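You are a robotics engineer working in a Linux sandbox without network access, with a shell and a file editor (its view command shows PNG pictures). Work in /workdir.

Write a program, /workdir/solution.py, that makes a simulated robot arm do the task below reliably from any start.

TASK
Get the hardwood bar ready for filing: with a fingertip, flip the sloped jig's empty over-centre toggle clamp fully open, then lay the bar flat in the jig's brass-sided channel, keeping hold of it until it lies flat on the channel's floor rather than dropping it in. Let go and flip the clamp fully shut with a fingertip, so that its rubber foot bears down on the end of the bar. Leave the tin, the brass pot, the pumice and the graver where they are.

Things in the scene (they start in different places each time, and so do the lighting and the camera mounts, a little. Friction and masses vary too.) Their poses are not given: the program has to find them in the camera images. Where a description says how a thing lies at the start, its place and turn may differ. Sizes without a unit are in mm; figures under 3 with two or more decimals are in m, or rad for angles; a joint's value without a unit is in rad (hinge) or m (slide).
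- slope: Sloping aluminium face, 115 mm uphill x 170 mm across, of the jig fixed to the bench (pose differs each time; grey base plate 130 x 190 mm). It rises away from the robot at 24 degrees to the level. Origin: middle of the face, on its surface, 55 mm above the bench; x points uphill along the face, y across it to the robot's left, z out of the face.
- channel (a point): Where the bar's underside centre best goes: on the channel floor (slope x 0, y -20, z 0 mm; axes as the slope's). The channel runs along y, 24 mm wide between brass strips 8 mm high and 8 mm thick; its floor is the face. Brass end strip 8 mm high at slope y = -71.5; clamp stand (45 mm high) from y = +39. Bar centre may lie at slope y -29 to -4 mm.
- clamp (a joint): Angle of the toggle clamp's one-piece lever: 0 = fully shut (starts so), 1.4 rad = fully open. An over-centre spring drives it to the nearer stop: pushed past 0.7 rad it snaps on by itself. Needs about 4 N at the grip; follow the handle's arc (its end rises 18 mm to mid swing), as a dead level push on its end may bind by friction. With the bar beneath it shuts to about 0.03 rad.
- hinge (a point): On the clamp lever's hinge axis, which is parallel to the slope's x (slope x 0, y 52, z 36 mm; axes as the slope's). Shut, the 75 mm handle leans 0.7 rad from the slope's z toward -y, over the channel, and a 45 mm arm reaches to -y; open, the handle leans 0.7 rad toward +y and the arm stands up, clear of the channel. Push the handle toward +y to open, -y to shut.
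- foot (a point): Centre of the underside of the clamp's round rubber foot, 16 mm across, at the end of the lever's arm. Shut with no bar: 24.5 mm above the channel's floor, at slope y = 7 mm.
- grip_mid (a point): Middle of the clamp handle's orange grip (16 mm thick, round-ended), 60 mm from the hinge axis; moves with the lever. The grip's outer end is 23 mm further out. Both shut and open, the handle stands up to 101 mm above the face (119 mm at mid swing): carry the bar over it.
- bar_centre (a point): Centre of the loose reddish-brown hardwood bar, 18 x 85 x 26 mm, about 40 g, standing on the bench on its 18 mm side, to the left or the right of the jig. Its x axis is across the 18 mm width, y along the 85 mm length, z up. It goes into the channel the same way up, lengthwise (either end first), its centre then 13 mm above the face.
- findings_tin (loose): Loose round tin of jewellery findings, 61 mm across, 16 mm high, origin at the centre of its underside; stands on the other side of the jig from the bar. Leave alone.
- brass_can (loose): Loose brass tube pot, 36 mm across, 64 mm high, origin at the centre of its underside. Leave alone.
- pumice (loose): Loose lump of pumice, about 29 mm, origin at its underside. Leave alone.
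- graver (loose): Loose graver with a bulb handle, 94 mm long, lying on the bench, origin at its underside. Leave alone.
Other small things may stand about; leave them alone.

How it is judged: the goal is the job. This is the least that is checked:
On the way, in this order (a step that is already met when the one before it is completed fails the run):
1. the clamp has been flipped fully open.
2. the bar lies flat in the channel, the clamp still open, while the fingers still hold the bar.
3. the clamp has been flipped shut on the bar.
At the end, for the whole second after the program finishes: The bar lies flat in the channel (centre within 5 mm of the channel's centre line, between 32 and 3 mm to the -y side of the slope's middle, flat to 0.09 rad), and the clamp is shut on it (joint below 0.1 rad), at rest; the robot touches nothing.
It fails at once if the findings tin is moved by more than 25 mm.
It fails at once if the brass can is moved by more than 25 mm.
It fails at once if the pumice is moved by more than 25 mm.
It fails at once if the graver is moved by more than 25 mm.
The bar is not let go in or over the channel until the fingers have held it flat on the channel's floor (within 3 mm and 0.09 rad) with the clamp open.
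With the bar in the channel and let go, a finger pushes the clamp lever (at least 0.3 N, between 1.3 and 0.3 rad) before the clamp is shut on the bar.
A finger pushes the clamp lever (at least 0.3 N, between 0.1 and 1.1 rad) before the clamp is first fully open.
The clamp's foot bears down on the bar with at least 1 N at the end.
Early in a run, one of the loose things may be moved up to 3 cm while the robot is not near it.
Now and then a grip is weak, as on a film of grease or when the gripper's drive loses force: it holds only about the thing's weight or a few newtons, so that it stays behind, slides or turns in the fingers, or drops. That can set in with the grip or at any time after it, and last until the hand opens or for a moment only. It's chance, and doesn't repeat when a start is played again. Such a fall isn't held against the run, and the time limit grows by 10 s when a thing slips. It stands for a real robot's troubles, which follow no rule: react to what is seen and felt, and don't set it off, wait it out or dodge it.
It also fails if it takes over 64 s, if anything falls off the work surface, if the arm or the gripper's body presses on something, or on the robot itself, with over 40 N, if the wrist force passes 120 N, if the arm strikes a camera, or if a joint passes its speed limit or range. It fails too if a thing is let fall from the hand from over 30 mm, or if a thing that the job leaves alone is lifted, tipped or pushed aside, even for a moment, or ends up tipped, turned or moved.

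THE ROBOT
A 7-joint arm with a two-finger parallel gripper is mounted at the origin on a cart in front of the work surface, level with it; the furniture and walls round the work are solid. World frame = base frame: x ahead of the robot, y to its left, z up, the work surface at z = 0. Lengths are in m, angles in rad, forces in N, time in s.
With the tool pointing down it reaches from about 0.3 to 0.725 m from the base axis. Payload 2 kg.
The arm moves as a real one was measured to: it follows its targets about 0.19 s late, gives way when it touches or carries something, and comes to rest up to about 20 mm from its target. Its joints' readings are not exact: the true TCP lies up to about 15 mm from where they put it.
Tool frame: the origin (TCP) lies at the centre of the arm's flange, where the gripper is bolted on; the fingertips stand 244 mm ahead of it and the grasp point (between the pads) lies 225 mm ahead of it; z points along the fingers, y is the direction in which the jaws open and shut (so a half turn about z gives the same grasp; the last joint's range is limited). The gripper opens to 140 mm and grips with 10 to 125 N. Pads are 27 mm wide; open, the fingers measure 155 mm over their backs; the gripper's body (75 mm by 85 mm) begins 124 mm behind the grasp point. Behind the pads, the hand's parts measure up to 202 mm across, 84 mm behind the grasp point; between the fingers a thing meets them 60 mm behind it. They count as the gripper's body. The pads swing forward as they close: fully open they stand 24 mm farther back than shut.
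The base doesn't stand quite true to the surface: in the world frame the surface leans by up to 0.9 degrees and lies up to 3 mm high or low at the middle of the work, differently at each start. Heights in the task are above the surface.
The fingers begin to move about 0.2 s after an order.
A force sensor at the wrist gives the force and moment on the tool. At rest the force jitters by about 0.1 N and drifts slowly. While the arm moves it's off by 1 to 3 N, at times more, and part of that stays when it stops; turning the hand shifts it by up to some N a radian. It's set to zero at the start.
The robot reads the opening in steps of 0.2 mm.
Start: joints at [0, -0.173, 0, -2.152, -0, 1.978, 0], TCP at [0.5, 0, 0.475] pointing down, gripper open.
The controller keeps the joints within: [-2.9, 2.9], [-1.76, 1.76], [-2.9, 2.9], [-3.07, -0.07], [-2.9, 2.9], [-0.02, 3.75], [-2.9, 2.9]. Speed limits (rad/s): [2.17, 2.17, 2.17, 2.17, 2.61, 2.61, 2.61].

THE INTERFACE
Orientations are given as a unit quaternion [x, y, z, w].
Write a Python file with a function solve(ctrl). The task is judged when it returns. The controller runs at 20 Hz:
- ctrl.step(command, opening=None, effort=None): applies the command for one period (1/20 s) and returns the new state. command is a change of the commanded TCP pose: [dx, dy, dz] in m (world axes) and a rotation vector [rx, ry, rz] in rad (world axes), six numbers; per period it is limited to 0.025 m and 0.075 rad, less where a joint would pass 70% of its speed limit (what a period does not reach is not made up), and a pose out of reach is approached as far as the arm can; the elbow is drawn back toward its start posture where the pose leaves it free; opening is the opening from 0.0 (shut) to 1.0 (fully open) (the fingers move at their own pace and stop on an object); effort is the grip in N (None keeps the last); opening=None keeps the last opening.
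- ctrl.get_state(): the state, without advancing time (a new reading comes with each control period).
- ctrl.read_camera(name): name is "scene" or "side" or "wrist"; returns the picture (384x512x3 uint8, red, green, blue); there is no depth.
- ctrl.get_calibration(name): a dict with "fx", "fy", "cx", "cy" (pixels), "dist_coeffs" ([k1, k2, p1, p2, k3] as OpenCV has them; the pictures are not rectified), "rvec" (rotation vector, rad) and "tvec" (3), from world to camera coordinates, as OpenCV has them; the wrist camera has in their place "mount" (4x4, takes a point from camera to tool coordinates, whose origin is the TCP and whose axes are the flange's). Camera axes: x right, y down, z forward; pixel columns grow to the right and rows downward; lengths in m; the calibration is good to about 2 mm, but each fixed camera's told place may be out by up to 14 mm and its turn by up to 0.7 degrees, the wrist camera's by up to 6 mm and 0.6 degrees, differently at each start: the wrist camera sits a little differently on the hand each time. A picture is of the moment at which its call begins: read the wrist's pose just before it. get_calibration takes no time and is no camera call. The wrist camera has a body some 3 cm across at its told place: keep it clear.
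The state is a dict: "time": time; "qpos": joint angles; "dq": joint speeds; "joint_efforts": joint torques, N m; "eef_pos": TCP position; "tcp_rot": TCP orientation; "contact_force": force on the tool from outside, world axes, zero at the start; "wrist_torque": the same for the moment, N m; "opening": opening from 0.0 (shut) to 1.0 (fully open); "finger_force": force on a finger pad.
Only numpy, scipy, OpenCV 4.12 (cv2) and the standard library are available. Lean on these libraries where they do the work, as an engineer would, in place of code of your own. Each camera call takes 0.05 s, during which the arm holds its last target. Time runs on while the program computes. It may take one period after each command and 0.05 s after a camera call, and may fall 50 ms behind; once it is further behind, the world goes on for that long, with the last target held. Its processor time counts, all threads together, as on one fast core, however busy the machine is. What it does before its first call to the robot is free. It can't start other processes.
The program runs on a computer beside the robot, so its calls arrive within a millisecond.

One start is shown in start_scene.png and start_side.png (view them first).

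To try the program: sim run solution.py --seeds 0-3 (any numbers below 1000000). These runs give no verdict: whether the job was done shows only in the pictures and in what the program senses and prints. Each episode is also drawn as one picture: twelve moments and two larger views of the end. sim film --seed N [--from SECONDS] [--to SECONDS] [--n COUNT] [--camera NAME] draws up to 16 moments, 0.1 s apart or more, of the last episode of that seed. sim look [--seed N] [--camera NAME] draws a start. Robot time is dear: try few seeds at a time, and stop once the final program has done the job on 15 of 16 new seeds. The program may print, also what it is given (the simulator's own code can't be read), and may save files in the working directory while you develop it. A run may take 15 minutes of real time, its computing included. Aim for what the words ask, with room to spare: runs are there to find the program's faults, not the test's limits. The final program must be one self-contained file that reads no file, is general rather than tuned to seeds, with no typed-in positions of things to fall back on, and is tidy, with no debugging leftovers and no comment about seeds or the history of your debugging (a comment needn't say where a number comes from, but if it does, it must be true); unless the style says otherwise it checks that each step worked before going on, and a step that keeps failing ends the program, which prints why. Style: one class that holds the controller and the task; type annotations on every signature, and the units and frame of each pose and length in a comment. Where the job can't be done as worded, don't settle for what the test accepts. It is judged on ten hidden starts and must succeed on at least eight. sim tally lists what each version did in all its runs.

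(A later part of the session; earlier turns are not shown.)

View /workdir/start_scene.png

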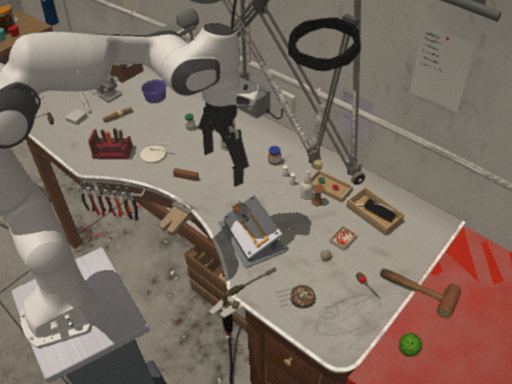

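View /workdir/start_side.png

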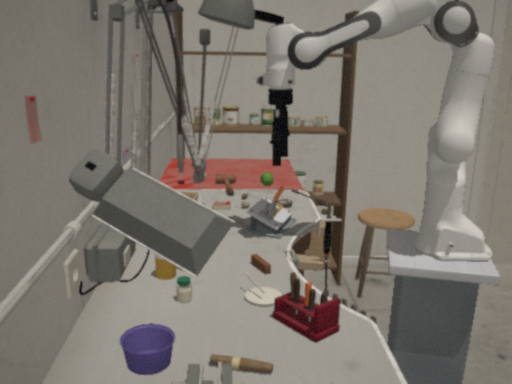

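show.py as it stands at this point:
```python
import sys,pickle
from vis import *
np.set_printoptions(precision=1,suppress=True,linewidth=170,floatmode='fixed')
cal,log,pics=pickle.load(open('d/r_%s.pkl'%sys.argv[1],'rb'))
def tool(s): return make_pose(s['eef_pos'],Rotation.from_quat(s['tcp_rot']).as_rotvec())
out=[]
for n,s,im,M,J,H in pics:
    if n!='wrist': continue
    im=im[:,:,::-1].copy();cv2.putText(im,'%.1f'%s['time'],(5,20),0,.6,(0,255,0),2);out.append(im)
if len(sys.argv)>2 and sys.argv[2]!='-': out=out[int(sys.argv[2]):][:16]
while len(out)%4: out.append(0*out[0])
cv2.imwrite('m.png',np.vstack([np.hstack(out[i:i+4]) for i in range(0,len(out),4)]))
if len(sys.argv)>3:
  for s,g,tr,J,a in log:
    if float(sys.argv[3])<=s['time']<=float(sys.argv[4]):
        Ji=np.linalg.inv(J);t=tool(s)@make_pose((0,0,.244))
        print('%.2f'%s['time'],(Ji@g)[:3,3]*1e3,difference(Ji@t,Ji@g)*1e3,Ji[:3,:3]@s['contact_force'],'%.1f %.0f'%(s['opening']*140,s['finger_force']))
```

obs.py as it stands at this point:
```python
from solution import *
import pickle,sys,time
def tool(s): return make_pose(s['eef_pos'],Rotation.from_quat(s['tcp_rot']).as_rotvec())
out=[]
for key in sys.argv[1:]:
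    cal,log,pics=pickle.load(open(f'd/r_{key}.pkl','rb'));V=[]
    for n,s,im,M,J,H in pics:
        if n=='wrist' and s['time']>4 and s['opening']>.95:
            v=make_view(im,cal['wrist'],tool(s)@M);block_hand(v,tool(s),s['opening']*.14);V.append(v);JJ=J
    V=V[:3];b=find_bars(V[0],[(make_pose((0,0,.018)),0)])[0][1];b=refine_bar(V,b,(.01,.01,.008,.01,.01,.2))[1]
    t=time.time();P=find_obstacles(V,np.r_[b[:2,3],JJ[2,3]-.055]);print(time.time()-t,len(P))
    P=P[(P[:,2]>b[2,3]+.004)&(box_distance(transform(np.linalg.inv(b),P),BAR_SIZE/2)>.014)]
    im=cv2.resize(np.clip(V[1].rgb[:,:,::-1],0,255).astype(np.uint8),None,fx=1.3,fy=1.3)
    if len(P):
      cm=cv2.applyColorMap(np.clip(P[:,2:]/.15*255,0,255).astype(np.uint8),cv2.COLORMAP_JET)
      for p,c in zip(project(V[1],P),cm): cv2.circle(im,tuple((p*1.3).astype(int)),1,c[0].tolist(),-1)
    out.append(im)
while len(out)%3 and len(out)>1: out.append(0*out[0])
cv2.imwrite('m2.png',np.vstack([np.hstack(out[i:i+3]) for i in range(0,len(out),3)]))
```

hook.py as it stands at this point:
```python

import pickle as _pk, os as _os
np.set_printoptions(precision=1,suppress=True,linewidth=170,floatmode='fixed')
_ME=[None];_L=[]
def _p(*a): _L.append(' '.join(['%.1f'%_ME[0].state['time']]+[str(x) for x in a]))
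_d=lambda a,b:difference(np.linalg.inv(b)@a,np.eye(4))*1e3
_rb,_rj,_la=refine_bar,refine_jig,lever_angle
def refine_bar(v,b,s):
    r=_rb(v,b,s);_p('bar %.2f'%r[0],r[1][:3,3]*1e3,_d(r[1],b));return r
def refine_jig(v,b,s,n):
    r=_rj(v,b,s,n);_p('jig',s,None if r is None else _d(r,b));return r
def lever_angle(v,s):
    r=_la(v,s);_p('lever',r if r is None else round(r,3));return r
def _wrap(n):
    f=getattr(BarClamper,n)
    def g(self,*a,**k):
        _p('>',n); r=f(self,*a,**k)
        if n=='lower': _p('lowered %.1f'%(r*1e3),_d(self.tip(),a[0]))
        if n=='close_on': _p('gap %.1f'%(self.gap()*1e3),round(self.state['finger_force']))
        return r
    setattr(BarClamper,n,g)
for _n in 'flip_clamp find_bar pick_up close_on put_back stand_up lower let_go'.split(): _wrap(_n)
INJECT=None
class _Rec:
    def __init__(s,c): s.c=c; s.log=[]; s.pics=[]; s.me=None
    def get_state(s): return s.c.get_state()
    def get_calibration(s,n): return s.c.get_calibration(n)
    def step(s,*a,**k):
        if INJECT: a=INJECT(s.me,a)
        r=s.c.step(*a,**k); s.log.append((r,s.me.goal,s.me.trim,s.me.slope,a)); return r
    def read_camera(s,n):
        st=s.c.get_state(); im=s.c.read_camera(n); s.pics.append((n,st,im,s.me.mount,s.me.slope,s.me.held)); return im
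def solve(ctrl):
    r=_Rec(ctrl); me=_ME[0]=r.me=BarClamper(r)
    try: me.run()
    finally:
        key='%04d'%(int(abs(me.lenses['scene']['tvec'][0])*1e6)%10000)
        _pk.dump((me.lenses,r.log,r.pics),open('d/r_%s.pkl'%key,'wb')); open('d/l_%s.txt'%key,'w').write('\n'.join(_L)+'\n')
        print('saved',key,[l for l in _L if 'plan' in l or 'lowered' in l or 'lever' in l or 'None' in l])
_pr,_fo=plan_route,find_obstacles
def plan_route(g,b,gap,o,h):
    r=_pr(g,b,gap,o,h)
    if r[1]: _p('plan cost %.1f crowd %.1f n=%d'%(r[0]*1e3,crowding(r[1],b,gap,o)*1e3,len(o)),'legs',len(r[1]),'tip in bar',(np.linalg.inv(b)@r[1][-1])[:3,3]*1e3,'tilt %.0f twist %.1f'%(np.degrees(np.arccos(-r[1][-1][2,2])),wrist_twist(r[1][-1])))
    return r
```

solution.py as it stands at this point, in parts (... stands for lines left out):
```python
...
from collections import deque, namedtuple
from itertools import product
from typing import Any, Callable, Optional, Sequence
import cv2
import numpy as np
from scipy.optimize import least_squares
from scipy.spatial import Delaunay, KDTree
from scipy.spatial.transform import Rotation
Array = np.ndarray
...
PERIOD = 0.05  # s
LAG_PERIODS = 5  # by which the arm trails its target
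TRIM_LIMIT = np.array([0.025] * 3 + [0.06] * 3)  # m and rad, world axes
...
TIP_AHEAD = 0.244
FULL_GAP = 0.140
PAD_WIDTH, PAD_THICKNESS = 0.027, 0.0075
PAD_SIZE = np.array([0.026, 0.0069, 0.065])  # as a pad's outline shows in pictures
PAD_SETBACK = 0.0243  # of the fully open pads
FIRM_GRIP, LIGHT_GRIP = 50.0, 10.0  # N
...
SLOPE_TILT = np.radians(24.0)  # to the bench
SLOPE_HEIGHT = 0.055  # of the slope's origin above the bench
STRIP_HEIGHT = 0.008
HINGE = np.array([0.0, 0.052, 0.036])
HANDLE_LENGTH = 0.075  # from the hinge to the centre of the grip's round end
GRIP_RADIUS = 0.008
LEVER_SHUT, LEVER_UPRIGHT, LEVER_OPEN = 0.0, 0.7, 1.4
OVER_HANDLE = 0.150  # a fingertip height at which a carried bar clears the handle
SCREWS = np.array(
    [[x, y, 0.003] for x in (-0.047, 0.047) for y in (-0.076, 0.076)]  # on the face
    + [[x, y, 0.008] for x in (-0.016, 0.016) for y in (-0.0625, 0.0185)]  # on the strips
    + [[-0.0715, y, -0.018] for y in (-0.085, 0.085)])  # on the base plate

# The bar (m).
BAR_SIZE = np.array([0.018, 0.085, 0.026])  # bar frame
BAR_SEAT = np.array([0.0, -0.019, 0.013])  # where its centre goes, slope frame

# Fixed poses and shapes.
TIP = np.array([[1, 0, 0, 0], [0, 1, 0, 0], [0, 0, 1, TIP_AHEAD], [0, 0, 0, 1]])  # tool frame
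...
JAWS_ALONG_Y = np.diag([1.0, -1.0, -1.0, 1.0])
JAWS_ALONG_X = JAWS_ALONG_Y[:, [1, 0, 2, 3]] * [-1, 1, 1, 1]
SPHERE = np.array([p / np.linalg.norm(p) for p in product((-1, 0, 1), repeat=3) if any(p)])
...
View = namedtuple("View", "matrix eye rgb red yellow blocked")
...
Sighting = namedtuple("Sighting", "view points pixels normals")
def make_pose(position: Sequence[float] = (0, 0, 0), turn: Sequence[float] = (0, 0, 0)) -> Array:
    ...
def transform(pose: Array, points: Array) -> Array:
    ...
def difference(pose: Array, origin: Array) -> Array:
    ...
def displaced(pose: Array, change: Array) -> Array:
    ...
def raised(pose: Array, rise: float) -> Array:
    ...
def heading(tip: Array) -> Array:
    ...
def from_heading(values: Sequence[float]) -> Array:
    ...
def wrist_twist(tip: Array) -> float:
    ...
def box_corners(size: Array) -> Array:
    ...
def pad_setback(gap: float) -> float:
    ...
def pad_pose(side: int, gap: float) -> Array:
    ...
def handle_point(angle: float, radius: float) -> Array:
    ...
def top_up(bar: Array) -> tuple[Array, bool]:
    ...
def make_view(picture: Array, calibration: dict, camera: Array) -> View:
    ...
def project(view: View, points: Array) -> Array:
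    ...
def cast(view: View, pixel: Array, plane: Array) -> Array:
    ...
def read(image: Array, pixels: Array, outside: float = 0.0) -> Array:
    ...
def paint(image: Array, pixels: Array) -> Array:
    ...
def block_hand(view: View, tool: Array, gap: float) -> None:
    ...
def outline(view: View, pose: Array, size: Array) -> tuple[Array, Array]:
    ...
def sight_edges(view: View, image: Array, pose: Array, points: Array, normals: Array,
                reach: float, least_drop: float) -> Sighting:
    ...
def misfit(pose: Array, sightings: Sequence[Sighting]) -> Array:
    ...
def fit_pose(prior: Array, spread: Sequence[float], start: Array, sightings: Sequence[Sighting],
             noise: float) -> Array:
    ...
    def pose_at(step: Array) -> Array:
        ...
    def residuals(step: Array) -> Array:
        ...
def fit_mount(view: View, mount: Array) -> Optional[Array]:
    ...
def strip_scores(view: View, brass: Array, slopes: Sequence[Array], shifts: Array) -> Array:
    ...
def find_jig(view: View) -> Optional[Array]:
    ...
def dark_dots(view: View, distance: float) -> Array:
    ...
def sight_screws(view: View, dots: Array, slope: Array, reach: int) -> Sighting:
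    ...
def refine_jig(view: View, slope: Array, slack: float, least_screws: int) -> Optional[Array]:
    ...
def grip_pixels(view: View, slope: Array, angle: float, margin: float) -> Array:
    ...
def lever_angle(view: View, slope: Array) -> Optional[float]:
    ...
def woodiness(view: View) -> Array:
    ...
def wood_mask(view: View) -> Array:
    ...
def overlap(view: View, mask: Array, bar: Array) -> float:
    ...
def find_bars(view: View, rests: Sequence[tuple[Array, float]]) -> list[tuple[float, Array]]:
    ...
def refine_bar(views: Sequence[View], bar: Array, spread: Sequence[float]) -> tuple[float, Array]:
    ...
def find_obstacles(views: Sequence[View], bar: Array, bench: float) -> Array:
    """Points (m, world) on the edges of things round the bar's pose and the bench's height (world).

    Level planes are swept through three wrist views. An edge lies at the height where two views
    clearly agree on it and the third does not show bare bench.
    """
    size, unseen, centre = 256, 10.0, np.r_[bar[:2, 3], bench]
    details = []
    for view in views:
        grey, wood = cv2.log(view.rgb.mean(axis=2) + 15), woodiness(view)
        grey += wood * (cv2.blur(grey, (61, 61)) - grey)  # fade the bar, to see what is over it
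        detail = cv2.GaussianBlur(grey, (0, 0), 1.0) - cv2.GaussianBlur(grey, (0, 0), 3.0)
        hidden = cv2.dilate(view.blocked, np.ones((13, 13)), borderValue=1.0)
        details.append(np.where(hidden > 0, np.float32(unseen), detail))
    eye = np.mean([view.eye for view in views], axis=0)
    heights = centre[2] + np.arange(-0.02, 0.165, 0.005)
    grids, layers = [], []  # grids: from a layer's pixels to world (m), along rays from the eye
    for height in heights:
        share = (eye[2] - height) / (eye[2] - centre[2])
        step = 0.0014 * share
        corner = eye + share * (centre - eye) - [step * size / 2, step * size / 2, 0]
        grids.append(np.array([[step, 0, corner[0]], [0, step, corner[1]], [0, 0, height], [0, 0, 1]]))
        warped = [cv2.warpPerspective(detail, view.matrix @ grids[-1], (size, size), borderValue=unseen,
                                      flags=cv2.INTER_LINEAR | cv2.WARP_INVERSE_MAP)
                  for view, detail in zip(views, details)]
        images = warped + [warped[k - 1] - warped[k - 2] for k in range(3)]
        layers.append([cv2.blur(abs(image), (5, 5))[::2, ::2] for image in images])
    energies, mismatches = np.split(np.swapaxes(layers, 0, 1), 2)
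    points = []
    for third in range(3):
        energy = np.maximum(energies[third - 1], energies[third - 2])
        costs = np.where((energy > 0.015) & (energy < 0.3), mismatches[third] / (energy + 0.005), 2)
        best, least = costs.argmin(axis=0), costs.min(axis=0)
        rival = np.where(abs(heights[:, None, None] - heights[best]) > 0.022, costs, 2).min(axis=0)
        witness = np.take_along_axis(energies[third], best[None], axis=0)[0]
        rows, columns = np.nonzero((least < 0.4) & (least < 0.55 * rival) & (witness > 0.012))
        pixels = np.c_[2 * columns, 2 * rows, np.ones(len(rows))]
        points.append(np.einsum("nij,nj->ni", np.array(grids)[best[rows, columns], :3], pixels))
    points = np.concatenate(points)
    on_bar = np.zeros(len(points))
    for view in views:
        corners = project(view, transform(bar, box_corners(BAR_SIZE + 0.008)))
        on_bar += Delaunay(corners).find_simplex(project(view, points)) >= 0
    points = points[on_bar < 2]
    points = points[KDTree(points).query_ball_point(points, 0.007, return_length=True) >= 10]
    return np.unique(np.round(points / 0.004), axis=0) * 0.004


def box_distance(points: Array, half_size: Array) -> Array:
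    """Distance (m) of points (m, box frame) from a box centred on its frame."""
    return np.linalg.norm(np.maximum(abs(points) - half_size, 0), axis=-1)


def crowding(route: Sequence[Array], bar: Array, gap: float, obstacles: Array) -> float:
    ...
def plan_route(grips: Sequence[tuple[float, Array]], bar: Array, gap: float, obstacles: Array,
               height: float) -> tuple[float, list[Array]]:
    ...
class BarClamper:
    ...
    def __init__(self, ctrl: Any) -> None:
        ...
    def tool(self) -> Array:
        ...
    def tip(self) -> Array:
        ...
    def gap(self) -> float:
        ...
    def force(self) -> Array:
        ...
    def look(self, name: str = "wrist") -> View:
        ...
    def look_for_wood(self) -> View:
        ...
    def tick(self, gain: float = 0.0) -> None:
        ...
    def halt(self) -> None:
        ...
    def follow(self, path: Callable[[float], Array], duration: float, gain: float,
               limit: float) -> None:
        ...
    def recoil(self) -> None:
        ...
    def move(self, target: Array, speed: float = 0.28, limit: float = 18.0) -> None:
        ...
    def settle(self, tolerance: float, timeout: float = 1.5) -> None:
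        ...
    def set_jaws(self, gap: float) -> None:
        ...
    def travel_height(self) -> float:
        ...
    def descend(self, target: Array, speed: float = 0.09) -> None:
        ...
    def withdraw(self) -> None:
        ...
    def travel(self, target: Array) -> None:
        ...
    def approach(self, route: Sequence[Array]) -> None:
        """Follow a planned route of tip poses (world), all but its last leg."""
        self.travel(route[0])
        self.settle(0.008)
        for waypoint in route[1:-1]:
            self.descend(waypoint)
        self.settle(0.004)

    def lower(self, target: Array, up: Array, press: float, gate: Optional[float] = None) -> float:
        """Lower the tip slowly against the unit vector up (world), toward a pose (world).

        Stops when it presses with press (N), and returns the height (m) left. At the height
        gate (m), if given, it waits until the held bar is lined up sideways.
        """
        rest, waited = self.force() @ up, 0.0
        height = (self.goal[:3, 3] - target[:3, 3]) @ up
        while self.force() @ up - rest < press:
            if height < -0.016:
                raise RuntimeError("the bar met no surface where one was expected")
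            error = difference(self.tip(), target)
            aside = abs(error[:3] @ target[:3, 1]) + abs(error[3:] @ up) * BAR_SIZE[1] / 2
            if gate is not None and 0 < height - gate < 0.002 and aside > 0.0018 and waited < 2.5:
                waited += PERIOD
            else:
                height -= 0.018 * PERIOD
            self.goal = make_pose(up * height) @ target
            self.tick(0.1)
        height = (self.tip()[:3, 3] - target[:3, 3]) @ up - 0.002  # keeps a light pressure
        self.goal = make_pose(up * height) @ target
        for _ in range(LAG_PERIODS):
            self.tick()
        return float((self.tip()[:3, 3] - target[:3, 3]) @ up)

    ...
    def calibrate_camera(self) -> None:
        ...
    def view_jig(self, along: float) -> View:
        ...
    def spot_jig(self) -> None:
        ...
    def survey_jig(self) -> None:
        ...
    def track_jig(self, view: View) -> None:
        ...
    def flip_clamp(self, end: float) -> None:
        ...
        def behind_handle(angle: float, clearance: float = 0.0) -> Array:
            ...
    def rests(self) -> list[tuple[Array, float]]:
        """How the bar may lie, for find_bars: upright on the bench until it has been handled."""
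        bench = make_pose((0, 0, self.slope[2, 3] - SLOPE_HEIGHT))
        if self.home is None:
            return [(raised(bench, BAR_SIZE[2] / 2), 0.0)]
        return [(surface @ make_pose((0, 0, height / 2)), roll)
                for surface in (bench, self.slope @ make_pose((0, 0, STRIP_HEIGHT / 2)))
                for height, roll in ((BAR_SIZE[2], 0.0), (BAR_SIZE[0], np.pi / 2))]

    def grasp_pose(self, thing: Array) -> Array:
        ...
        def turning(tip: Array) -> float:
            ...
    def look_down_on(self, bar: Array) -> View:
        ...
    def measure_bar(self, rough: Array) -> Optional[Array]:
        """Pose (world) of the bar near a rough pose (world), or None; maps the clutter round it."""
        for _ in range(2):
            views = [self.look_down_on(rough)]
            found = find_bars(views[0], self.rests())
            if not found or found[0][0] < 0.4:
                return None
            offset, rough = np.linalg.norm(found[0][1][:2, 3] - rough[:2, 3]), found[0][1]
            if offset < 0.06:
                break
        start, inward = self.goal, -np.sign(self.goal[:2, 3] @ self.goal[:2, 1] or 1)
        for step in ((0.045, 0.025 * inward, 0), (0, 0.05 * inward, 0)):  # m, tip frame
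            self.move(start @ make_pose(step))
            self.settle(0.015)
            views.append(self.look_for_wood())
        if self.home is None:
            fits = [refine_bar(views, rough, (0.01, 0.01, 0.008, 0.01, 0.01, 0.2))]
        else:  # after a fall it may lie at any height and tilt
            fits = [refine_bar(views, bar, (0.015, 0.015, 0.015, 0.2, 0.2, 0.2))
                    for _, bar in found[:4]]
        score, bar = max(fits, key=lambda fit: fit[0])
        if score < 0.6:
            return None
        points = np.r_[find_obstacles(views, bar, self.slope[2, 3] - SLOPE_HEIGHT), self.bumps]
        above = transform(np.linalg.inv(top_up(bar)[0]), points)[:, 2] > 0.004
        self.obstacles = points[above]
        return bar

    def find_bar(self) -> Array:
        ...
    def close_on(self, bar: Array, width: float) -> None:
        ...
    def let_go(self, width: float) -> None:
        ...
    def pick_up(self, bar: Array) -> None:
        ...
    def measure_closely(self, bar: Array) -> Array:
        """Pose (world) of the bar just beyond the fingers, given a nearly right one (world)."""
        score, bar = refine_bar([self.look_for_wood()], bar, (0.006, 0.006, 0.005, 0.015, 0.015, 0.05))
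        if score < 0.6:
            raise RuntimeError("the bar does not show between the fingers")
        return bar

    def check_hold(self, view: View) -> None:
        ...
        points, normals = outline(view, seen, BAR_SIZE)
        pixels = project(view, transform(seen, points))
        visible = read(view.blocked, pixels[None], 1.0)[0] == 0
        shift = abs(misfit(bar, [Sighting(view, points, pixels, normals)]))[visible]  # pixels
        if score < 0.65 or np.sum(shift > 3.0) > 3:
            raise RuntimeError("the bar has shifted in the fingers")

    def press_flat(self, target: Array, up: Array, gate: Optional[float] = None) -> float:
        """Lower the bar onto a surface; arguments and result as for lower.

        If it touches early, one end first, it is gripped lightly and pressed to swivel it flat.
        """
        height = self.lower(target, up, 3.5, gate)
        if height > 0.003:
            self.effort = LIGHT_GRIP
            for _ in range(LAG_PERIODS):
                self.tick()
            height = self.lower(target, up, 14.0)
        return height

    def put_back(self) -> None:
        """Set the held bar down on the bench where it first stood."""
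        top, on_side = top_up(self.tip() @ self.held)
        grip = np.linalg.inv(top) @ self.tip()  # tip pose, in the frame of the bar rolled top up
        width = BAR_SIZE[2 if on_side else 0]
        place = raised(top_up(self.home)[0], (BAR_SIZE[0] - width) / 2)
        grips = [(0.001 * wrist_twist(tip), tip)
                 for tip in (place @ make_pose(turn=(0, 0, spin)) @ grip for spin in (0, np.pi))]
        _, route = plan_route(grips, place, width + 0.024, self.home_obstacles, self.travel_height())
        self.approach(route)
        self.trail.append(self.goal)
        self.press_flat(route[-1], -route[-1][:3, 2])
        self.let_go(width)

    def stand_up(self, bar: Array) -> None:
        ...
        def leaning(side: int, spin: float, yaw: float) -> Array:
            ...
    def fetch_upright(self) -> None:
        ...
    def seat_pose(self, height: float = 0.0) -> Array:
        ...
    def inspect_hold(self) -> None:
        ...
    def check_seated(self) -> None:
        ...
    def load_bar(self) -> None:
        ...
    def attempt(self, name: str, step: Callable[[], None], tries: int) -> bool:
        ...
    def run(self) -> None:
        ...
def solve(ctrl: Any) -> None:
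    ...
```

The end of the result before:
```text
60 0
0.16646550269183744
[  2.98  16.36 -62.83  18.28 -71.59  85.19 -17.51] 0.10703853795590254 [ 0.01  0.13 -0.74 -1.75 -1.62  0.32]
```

```bash
cd /workdir; python3 - <<'E'
s=open('solution.py').read()
s=s.replace("[[x, y, 0.008] for x in (-0.016, 0.016) for y in (-0.0625, 0.0185)]","[[x, y, 0.0082] for x in (-0.0163, 0.0163) for y in (-0.0628, 0.0183)]").replace("[[-0.0715, y, -0.018] for y in (-0.085, 0.085)]","[[-0.0716, y, -0.0175] for y in (-0.0852, 0.0852)]")
open('solution.py','w').write(s)
E
cat > inj.py <<'E'

_I={'n':0}
def INJECT(me,a):
    if me.held is not None and _I['n']==0:
        t=me.tip()[:3,3];L=transform(np.linalg.inv(me.slope),t)
        if COND: _I['n']=1;_p('INJECT',t*1e3)
    if 0<_I['n']<=5:
        _I['n']+=1; return (a[0],.2,a[2])
    return a
E
cat > go.sh <<'E'
# usage: go.sh seeds [cond]
cat solution.py hook.py > dev.py
[ -n "$2" ] && sed "s/COND/$2/" inj.py >> dev.py
sim run dev.py --seeds $1 | grep -v -e ' run$' -e printed:
E
sh go.sh 4 't[2]>.10'; cat $(ls -t d/l_* | head -1)
```

```text
seed 4: ran (46.85 s, 1.4 s of it while the program computed)
  peaks (forces smoothed over 0.04 s; joint_speed as a share of its limit): {'wrist_N': 10.55, 'joint_speed': 0.58}
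    17.5 s, lay the bar in the channel: the bar has shifted in the fingers
    17.7 s, lay the bar in the channel: the bar slipped out of the fingers
    The bar is clamped in the channel.
    saved 4247 ['7.3 lever 1.45', '10.4 plan cost 0.0 crowd 0.0 n=393 legs 3 tip in bar [0.0 0.0 0.0] tilt 1 twist 0.6', '17.5 plan cost 0.6 crowd 0.0 n=393 legs 3 tip in bar [ 0.3  0.8 -0.9] tilt 1 twist 0.6', '20.8 plan cost 26.2 crowd 18.2 n=49 legs 4 tip in bar [ -0.0 -24.0   0.0] tilt 5 twist 0.3', '35.6 lowered -0.5 [-0.1 -1.1  0.5  1.7  0.6 -0.1]', '45.5 lever -0.0']
seed 4 drawn, picture: /workdir/pics/film_19_4.png
1.5 jig 0.009 [-1.3  0.9 10.6 14.8  0.2 50.2]
1.5 > flip_clamp
7.3 jig 0.003 [-0.1  0.3 -0.2  0.2 -0.4 -0.6]
7.3 lever 1.45
7.3 > find_bar
10.4 bar 0.95 [ 538.9 -353.4   15.5] [  0.1  -1.2  -6.5   1.9 -17.6  38.1]
10.4 > pick_up
10.4 plan cost 0.0 crowd 0.0 n=393 legs 3 tip in bar [0.0 0.0 0.0] tilt 1 twist 0.6
13.7 bar 0.97 [ 538.4 -348.8   21.3] [ 1.6  4.5  5.8  0.0 40.6  1.5]
15.6 > close_on
16.0 gap 15.3 53
16.0 bar 0.96 [ 538.6 -349.3   22.6] [-0.3  0.9 -0.0 -0.2  0.4 -2.5]
17.1 INJECT [ 542.8 -362.0  100.3]
17.5 bar 0.28 [ 545.1 -361.3  181.9] [  3.6  -1.3  -2.1 -22.4  -1.1  -4.8]
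17.5 > put_back
17.5 plan cost 0.6 crowd 0.0 n=393 legs 3 tip in bar [ 0.3  0.8 -0.9] tilt 1 twist 0.6
17.7 > find_bar
20.8 bar 0.93 [ 558.0 -371.4   19.9] [  0.4   0.1  -2.1 -79.6  -1.4 -24.9]
20.8 bar 0.65 [ 553.9 -373.2   27.5] [  -9.5    1.5   -3.9 -106.6  -63.1  -99.3]
20.8 bar 0.49 [ 494.5 -565.0   35.4] [   4.7    2.7   13.5 -101.9  421.9  474.1]
20.8 bar 0.93 [ 558.3 -371.5   19.4] [ -16.4   10.6  -55.6  237.8  227.5 -181.4]
20.8 > pick_up
20.8 plan cost 26.2 crowd 18.2 n=49 legs 4 tip in bar [ -0.0 -24.0   0.0] tilt 5 twist 0.3
25.8 bar 0.97 [ 559.1 -367.1   22.0] [ 3.4  2.6  2.4  5.4 37.2  9.2]
27.6 > close_on
28.1 gap 15.3 52
28.1 bar 0.97 [ 560.7 -366.2   21.2] [-0.5  3.9  0.1  0.4 -0.6  5.2]
30.1 bar 0.97 [ 583.6 -344.4  183.2] [ 0.3 -0.9  2.6 61.8  2.8 -3.1]
31.6 jig 0.003 [-1.3 -1.9  0.3 -2.9 -0.2  2.1]
31.6 bar 0.97 [570.9 -77.8 196.8] [ 0.2 -0.6  2.6 24.7  4.5 -1.3]
33.4 jig 0.003 [-1.0  2.5  0.5  1.4 -1.5  2.7]
33.4 bar 0.97 [611.5 -90.2 107.4] [ 0.3 -0.9  2.5 61.0  6.7 -2.3]
33.4 > lower
35.6 lowered -0.5 [-0.1 -1.1  0.5  1.7  0.6 -0.1]
35.6 jig 0.003 [ 0.1  0.6  1.6  1.2 -1.0 -0.6]
35.6 > let_go
39.2 jig 0.003 [ 2.0 -1.3 -2.0  1.3 -1.4 -5.0]
39.2 bar 0.96 [624.8 -92.3  74.3] [ -2.6  -1.8  -0.9   1.2 -61.0   1.3]
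39.2 > flip_clamp
45.5 jig 0.003 [ 0.2  0.3 -0.1 -0.6 -0.5  0.6]
45.5 lever -0.0
45.5 bar 0.93 [625.4 -92.3  74.3] [ -2.4  -2.0  -1.0   4.9 -58.0  -4.9]
```

```bash
cd /workdir; python3 show.py 4247 6 17.0 18.0; cat > obs2.py <<'E'
exec(open('obs.py').read().replace("V=V[:3]","V=V[-3:]").replace("np.r_[b[:2,3],JJ[2,3]-.055]","b,JJ[2,3]-.055").replace("&(box_distance(transform(np.linalg.inv(b),P),BAR_SIZE/2)>.014)",""))
E
OMP_NUM_THREADS=1 python3 obs2.py 4247 7190 9384 9200 3241 9259
```

View /workdir/m2.png

```text
17.03 [  -3.7 -295.5   72.5] [-15.4  -7.0 -49.5 -38.3  -3.9  -0.9] [ 0.6  2.2 -1.4] 17.6 9
17.08 [   0.6 -295.5   82.3] [-15.6  -6.8 -50.0 -37.8  -3.7  -1.2] [-0.4  1.8 -1.2] 17.6 9
17.13 [   4.9 -295.6   91.8] [-15.3  -6.7 -49.5 -37.5  -3.9  -1.6] [-0.7  1.0 -0.9] 17.6 9
17.18 [   8.9 -295.7  100.9] [-14.7  -6.6 -48.0 -37.3  -4.3  -2.2] [-0.3  2.1 -0.6] 17.6 9
17.23 [  12.7 -295.7  109.4] [-13.8  -6.5 -45.7 -37.1  -4.8  -2.7] [ 0.2  1.5 -0.5] 17.6 9
17.28 [  16.1 -295.8  117.0] [-12.7  -6.4 -42.6 -37.0  -5.4  -3.3] [-0.1  1.7  0.3] 17.6 9
17.33 [  19.0 -295.8  123.6] [-11.4  -6.4 -38.9 -37.0  -6.1  -3.8] [ 0.1  2.4 -0.1] 17.6 9
17.38 [  21.5 -295.9  129.1] [ -9.8  -6.3 -34.6 -36.9  -6.8  -4.3] [0.6 1.4 0.8] 26.7 0
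17.43 [  23.3 -295.9  133.3] [ -7.9  -6.2 -29.6 -36.9  -7.6  -4.7] [-0.1  1.4  0.4] 28.0 0
17.48 [  24.5 -295.9  135.9] [ -5.7  -6.0 -24.2 -36.8  -8.4  -5.0] [0.6 1.7 0.4] 28.0 0
17.53 [  24.9 -295.9  136.8] [ -3.3  -6.0 -18.2 -36.7  -9.1  -5.2] [-0.2  2.4  1.5] 28.0 0
17.63 [  24.8 -295.5  136.8] [  0.8  -6.2  -8.8 -37.3 -10.5  -6.1] [0.3 1.1 1.1] 18.0 0
17.68 [  24.7 -295.1  136.9] [  1.9  -6.5  -6.5 -38.1 -10.9  -6.9] [0.7 1.7 0.8] 5.7 0
17.73 [  26.6 -301.7  130.4] [0.4 0.2 1.0 1.1 0.4 0.3] [0.7 1.6 0.5] 0.2 0
17.78 [  26.6 -301.7  130.4] [0.2 0.6 1.2 2.4 1.1 0.8] [-0.3  1.5 -0.1] 0.0 0
17.83 [  26.6 -301.7  130.4] [0.1 0.6 1.0 2.5 1.3 0.7] [0.4 1.6 0.0] 0.0 0
17.88 [  26.6 -301.7  130.4] [-0.0  0.6  0.8  2.5  1.6  0.7] [-0.1  1.8 -0.1] 0.0 0
17.93 [  26.6 -301.7  130.4] [-0.1  0.6  0.7  2.6  1.9  0.7] [-0.1  1.8 -0.1] 10.0 0
17.98 [  26.6 -301.7  130.4] [-0.2  0.6  0.6  2.7  2.1  0.6] [ 0.1  1.7 -0.1] 22.3 0
0.6402955055236816 1378
0.26624274253845215 3391
0.25819897651672363 1766
0.8178577423095703 2959
0.26910996437072754 1831
0.29825925827026367 3538
```

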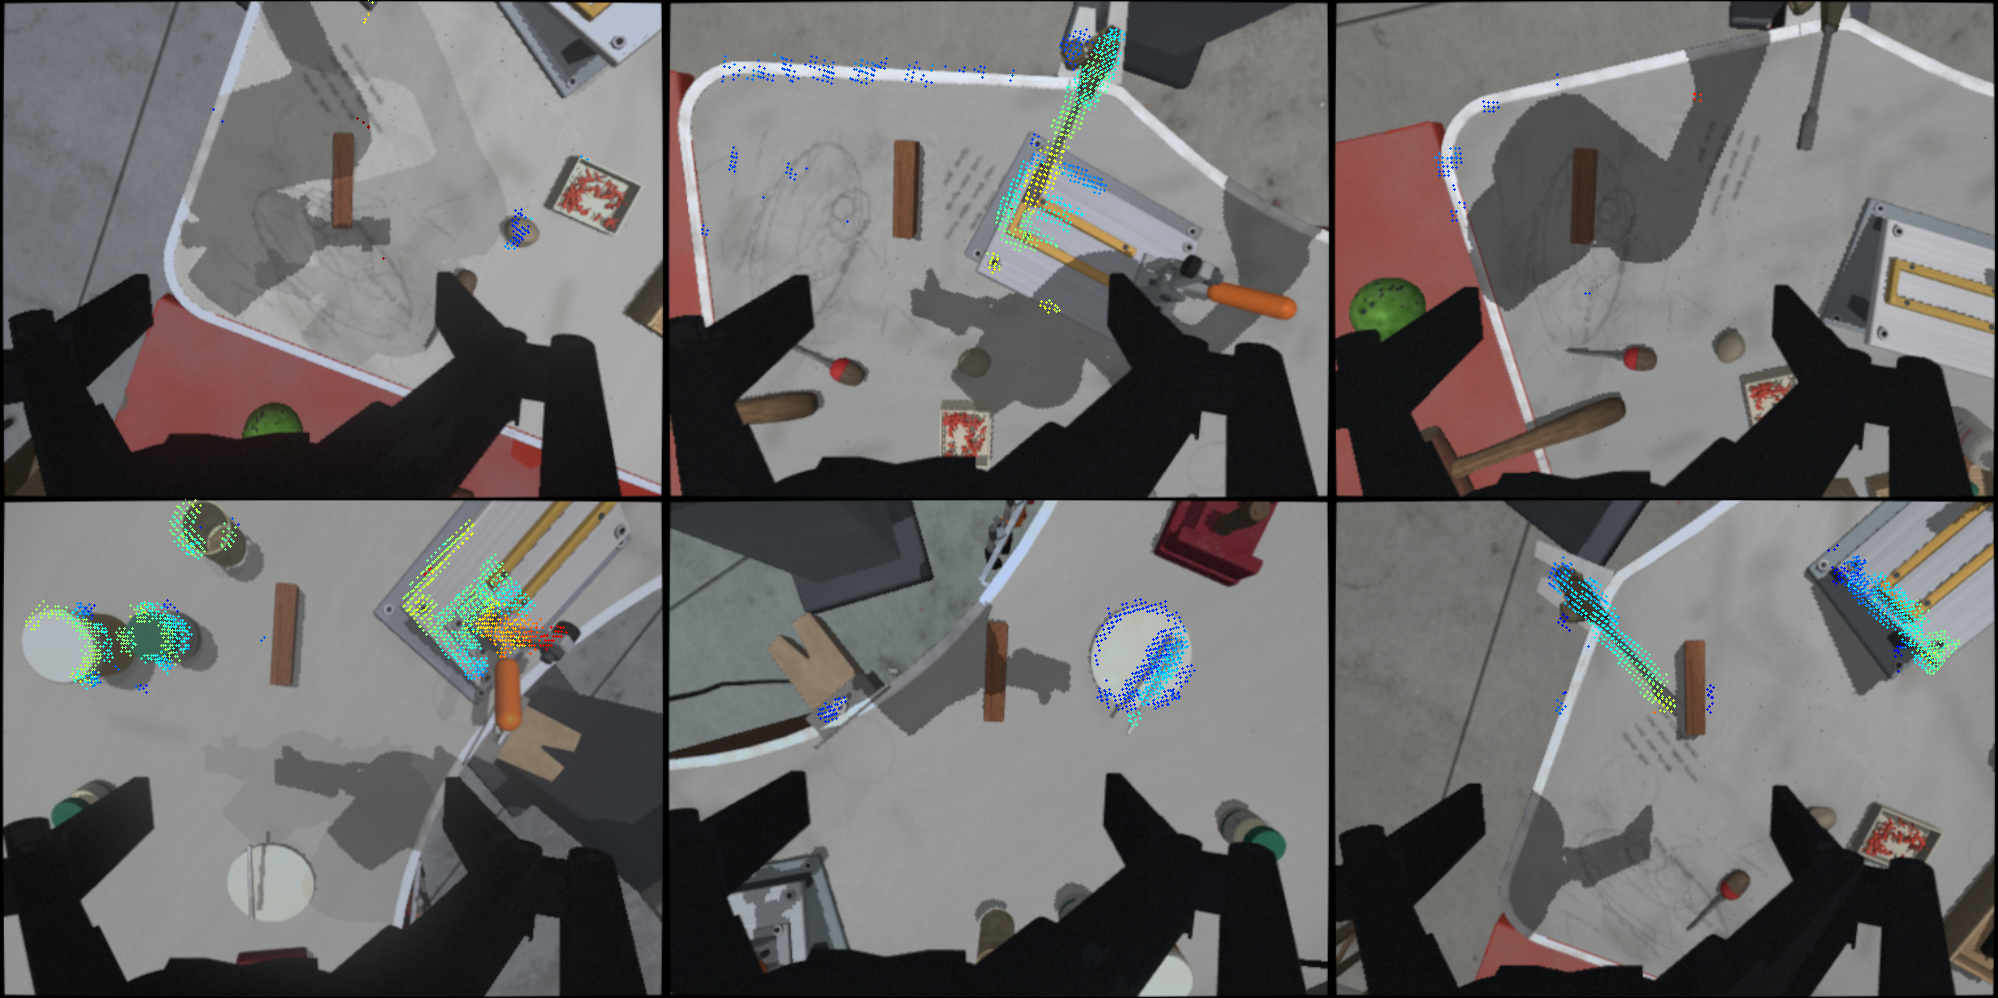

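```bash
cd /workdir; python3 show.py 9384 - 26.7 28.5; python3 - <<'E'
s=open('solution.py').read()
def rep(a,b):
    global s
    assert s.count(a)==1,(s.count(a),a); s=s.replace(a,b)
def between(a,b,new):
    global s
    i=s.index(a);j=s.index(b,i); s=s[:i]+new+s[j:]
between("    points = points[on_bar < 2]","def box_distance",'''    apart = box_distance(transform(np.linalg.inv(bar), points), BAR_SIZE / 2) > 0.014
    points = np.unique(np.round(points[apart & (on_bar < 2)] / 0.004), axis=0) * 0.004
    return points[KDTree(points).query_ball_point(points, 0.012, return_length=True) >= 14]


''')
between("        if self.home is None:\n            fits","        if score < 0.6:\n            return None",'''        fits = [refine_bar(views, bar, (0.012, 0.012, 0.008, 0.002, 0.002, 0.2))
                for _, bar in found[:len(self.rests())]]
        score, bar = max(fits, key=lambda fit: fit[0])
        if self.home is not None:  # after a fall it may lie propped up at any tilt
            fits = [refine_bar(views, flat, (0.015, 0.015, 0.015, 0.2, 0.2, 0.2)) for _, flat in fits]
            propped = max(fits, key=lambda fit: fit[0])
            if propped[0] > score + 0.035:
                score, bar = propped
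''')
rep("(0.006, 0.006, 0.005, 0.015, 0.015, 0.05)","(0.006, 0.006, 0.005, 0.002, 0.002, 0.05)")
between("    def press_flat(","    def put_back(",'''    def press_flat(self, target: Array, up: Array, gate: Optional[float] = None) -> None:
        """Lower the bar until it touches, then press it flat in a grip light enough to swivel.

        The arguments are as for lower.
        """
        self.lower(target, up, 3.5, gate)
        self.effort = LIGHT_GRIP
        for _ in range(LAG_PERIODS):
            self.tick()
        self.lower(target, up, 9.0)

''')
rep("gate: Optional[float] = None) -> float:\n        \"\"\"Lower the tip","gate: Optional[float] = None) -> None:\n        \"\"\"Lower the tip")
rep('''        Stops when it presses with press (N), and returns the height (m) left. At the height
        gate (m), if given, it waits until the held bar is lined up sideways.''','''        It stops when the force has grown by press (N). At the height gate (m) above the pose,
        if given, it waits until the held bar is lined up sideways.''')
rep('''        for _ in range(LAG_PERIODS):
            self.tick()
        return float((self.tip()[:3, 3] - target[:3, 3]) @ up)
''','''        for _ in range(LAG_PERIODS):
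            self.tick()
''')
rep("if height < -0.016:","if height < -0.03:")
open('solution.py','w').write(s)
h=open('hook.py').read().replace("'lowered %.1f'%(r*1e3),","'lowered',")
open('hook.py','w').write(h)
E
sh go.sh 5 'L[1]<.15'; cat $(ls -t d/l_* | head -1)
```

```text
26.70 [  0.7 -42.8  16.3] [ 0.4  0.0  0.0 -0.1 -0.7  0.1] [ 1.7 -3.0  2.6] 15.0 53
26.75 [  0.7 -42.8  16.3] [ 0.5  0.0  0.0 -0.2 -0.8  0.3] [ 1.4 -3.4  3.0] 15.0 53
26.80 [  0.7 -42.8  16.3] [ 0.7  0.1  0.1 -0.1 -1.0  0.2] [ 1.8 -3.6  1.5] 15.0 53
26.85 [  0.7 -42.8  16.3] [ 0.9  0.1  0.1  0.1 -1.2  0.3] [ 2.0 -3.4  0.4] 15.0 52
26.90 [  0.7 -42.8  16.3] [ 0.9  0.1  0.2  0.3 -1.3  0.3] [ 2.2 -3.6 -0.1] 15.0 52
26.95 [  0.7 -42.8  16.3] [ 0.9  0.1  0.2  0.4 -1.3  0.5] [ 2.2 -3.6 -0.1] 15.0 52
27.00 [  0.7 -42.8  16.3] [ 0.9  0.1  0.2  0.5 -1.2  0.5] [ 2.1 -3.3  0.1] 15.0 52
27.05 [  0.7 -42.8  16.3] [ 0.9  0.1  0.2  0.5 -1.2  0.6] [ 2.1 -3.5  0.1] 15.0 52
27.10 [  0.7 -42.8  16.3] [ 0.9  0.1  0.2  0.5 -1.2  0.6] [ 2.2 -3.4  0.0] 15.0 52
27.15 [  0.7 -42.8  16.3] [ 0.9  0.1  0.1  0.5 -1.2  0.6] [ 2.3 -3.4  0.1] 15.0 52
27.20 [  0.3 -43.3  15.4] [ 1.3  0.6  1.0  2.2 -1.7 -0.7] [ 2.2 -3.6  0.2] 15.0 52
27.25 [  0.3 -43.3  14.5] [ 1.3  0.6  1.9  2.2 -1.7 -0.6] [ 2.3 -3.4  0.0] 15.0 52
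27.30 [  0.3 -43.3  13.6] [ 1.3  0.6  2.8  2.1 -1.6 -0.5] [ 2.3 -3.3  0.4] 15.0 52
27.35 [  0.3 -43.3  12.7] [ 1.3  0.6  3.7  2.0 -1.6 -0.3] [ 2.2 -3.4  1.1] 15.0 53
27.40 [  0.3 -43.3  11.8] [ 1.3  0.6  4.6  1.8 -1.6 -0.2] [ 2.1 -3.3  2.0] 15.0 53
27.45 [  0.3 -43.3  10.9] [ 1.2  0.6  5.5  1.7 -1.7 -0.0] [ 1.7 -3.3  2.8] 15.0 53
27.50 [  0.3 -43.3  10.0] [ 1.2  0.6  6.3  1.6 -1.7  0.1] [ 1.5 -3.1  3.6] 15.0 53
27.55 [  0.3 -43.3   9.1] [ 1.2  0.6  7.2  1.5 -1.7  0.2] [ 1.2 -3.2  4.5] 15.0 53
27.60 [  0.3 -43.3   8.2] [ 1.2  0.6  8.1  1.4 -1.7  0.3] [ 1.1 -3.2  5.4] 15.0 53
27.65 [  0.3 -43.3   7.3] [ 1.2  0.6  9.0  1.3 -1.7  0.4] [ 0.8 -3.2  6.4] 15.0 53
27.70 [  0.3 -43.3   6.4] [ 1.2  0.7  9.8  1.2 -1.8  0.5] [ 0.5 -3.2  7.5] 15.0 53
27.75 [  0.3 -43.3   5.5] [ 1.2  0.7 10.7  1.1 -1.8  0.7] [ 0.2 -3.2  8.6] 15.0 53
27.80 [  0.3 -43.3   4.6] [ 1.2  0.7 11.6  1.1 -1.8  0.8] [-0.1 -3.0  9.9] 15.0 53
27.85 [  0.3 -43.3   3.7] [ 1.2  0.7 12.5  1.0 -1.8  0.9] [-0.7 -3.1 11.2] 15.0 53
27.90 [  0.3 -43.3   2.8] [ 1.2  0.7 13.4  0.9 -1.8  1.0] [-0.9 -3.1 12.7] 15.0 54
27.95 [  0.3 -43.3   1.9] [ 1.2  0.7 14.2  0.8 -1.8  1.2] [-1.1 -3.1 14.2] 15.0 54
28.00 [  1.5 -42.6  16.1] [ 0.0  0.0 -0.0 -0.1 -0.0  0.1] [-1.7 -3.0 15.6] 15.0 54
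28.05 [  1.5 -42.6  16.1] [-0.0  0.0 -0.0 -0.2 -0.0  0.3] [-1.9 -3.3 16.3] 15.0 54
28.10 [  1.5 -42.6  16.1] [ 0.1  0.0  0.1 -0.2 -0.3  0.2] [ 0.3 -3.1  9.9] 15.0 53
28.15 [  1.5 -42.6  16.1] [ 0.2  0.0  0.1 -0.2 -0.3  0.2] [-0.1 -3.3  9.1] 15.0 53
28.20 [  1.5 -42.6  16.1] [ 0.2  0.0  0.1 -0.2 -0.4  0.2] [-0.2 -3.2  9.3] 15.0 53
28.30 [  1.5 -42.6  16.1] [ 0.2  0.0  0.1 -0.2 -0.4  0.2] [-0.2 -3.1  9.5] 15.0 53
28.35 [  1.5 -42.6  16.1] [ 0.2  0.0  0.1 -0.2 -0.3  0.3] [-0.2 -3.3  9.4] 15.0 53
28.40 [  1.5 -42.6  16.1] [ 0.2  0.0  0.1 -0.2 -0.4  0.3] [-0.2 -3.1  9.5] 15.0 53
28.45 [  1.5 -42.6  16.1] [ 0.2  0.0  0.1 -0.3 -0.4  0.3] [-0.3 -3.1  9.5] 15.0 53
28.50 [  1.5 -42.6  16.1] [ 0.3 -0.0 -0.3 -0.2 -0.7  0.3] [ 2.6 -3.5  0.4] 25.1 0
seed 5: stopped at 20.49 s: the arm or the gripper's body pressed on something with over 40 N (gripper body/arm wrist3 on magnifier_arm c4) (20.49 s, 0.89 s of it while the program computed)
  peaks (forces smoothed over 0.04 s; joint_speed as a share of its limit): {'wrist_N': 42.31, 'joint_speed': 0.65}
    17.9 s, lay the bar in the channel: the bar slipped out of the fingers
    saved 5214 ['7.1 lever 1.45', '10.2 plan cost 0.0 crowd 0.0 n=406 legs 3 tip in bar [ 0.0  0.0 -0.0] tilt 0 twist 0.5']
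seed 5 drawn, picture: /workdir/pics/film_20_5.png
1.4 jig 0.009 [-0.4  1.9  5.2 11.3 -6.6 10.2]
1.4 > flip_clamp
7.1 jig 0.003 [ 0.1  0.5  0.1  0.8  0.1 -0.4]
7.1 lever 1.45
7.1 > find_bar
10.2 bar 0.93 [520.8 178.7  17.3] [-0.0  0.3 -0.4 -0.4  1.1 11.2]
10.2 > pick_up
10.2 plan cost 0.0 crowd 0.0 n=406 legs 3 tip in bar [ 0.0  0.0 -0.0] tilt 0 twist 0.5
13.3 bar 0.96 [522.8 184.1   9.7] [ 2.4 -5.2 -7.6 -0.0  0.9  1.6]
14.7 > close_on
15.2 gap 16.0 50
15.2 bar 0.98 [522.8 180.0  10.6] [-1.1  4.1  0.1  0.5 -0.6 -1.0]
16.7 bar 0.99 [525.0 175.9 177.1] [-0.1 -0.3  0.0 11.7 -0.1 -3.2]
17.4 INJECT [543.4 112.9 190.1]
17.9 > find_bar
```

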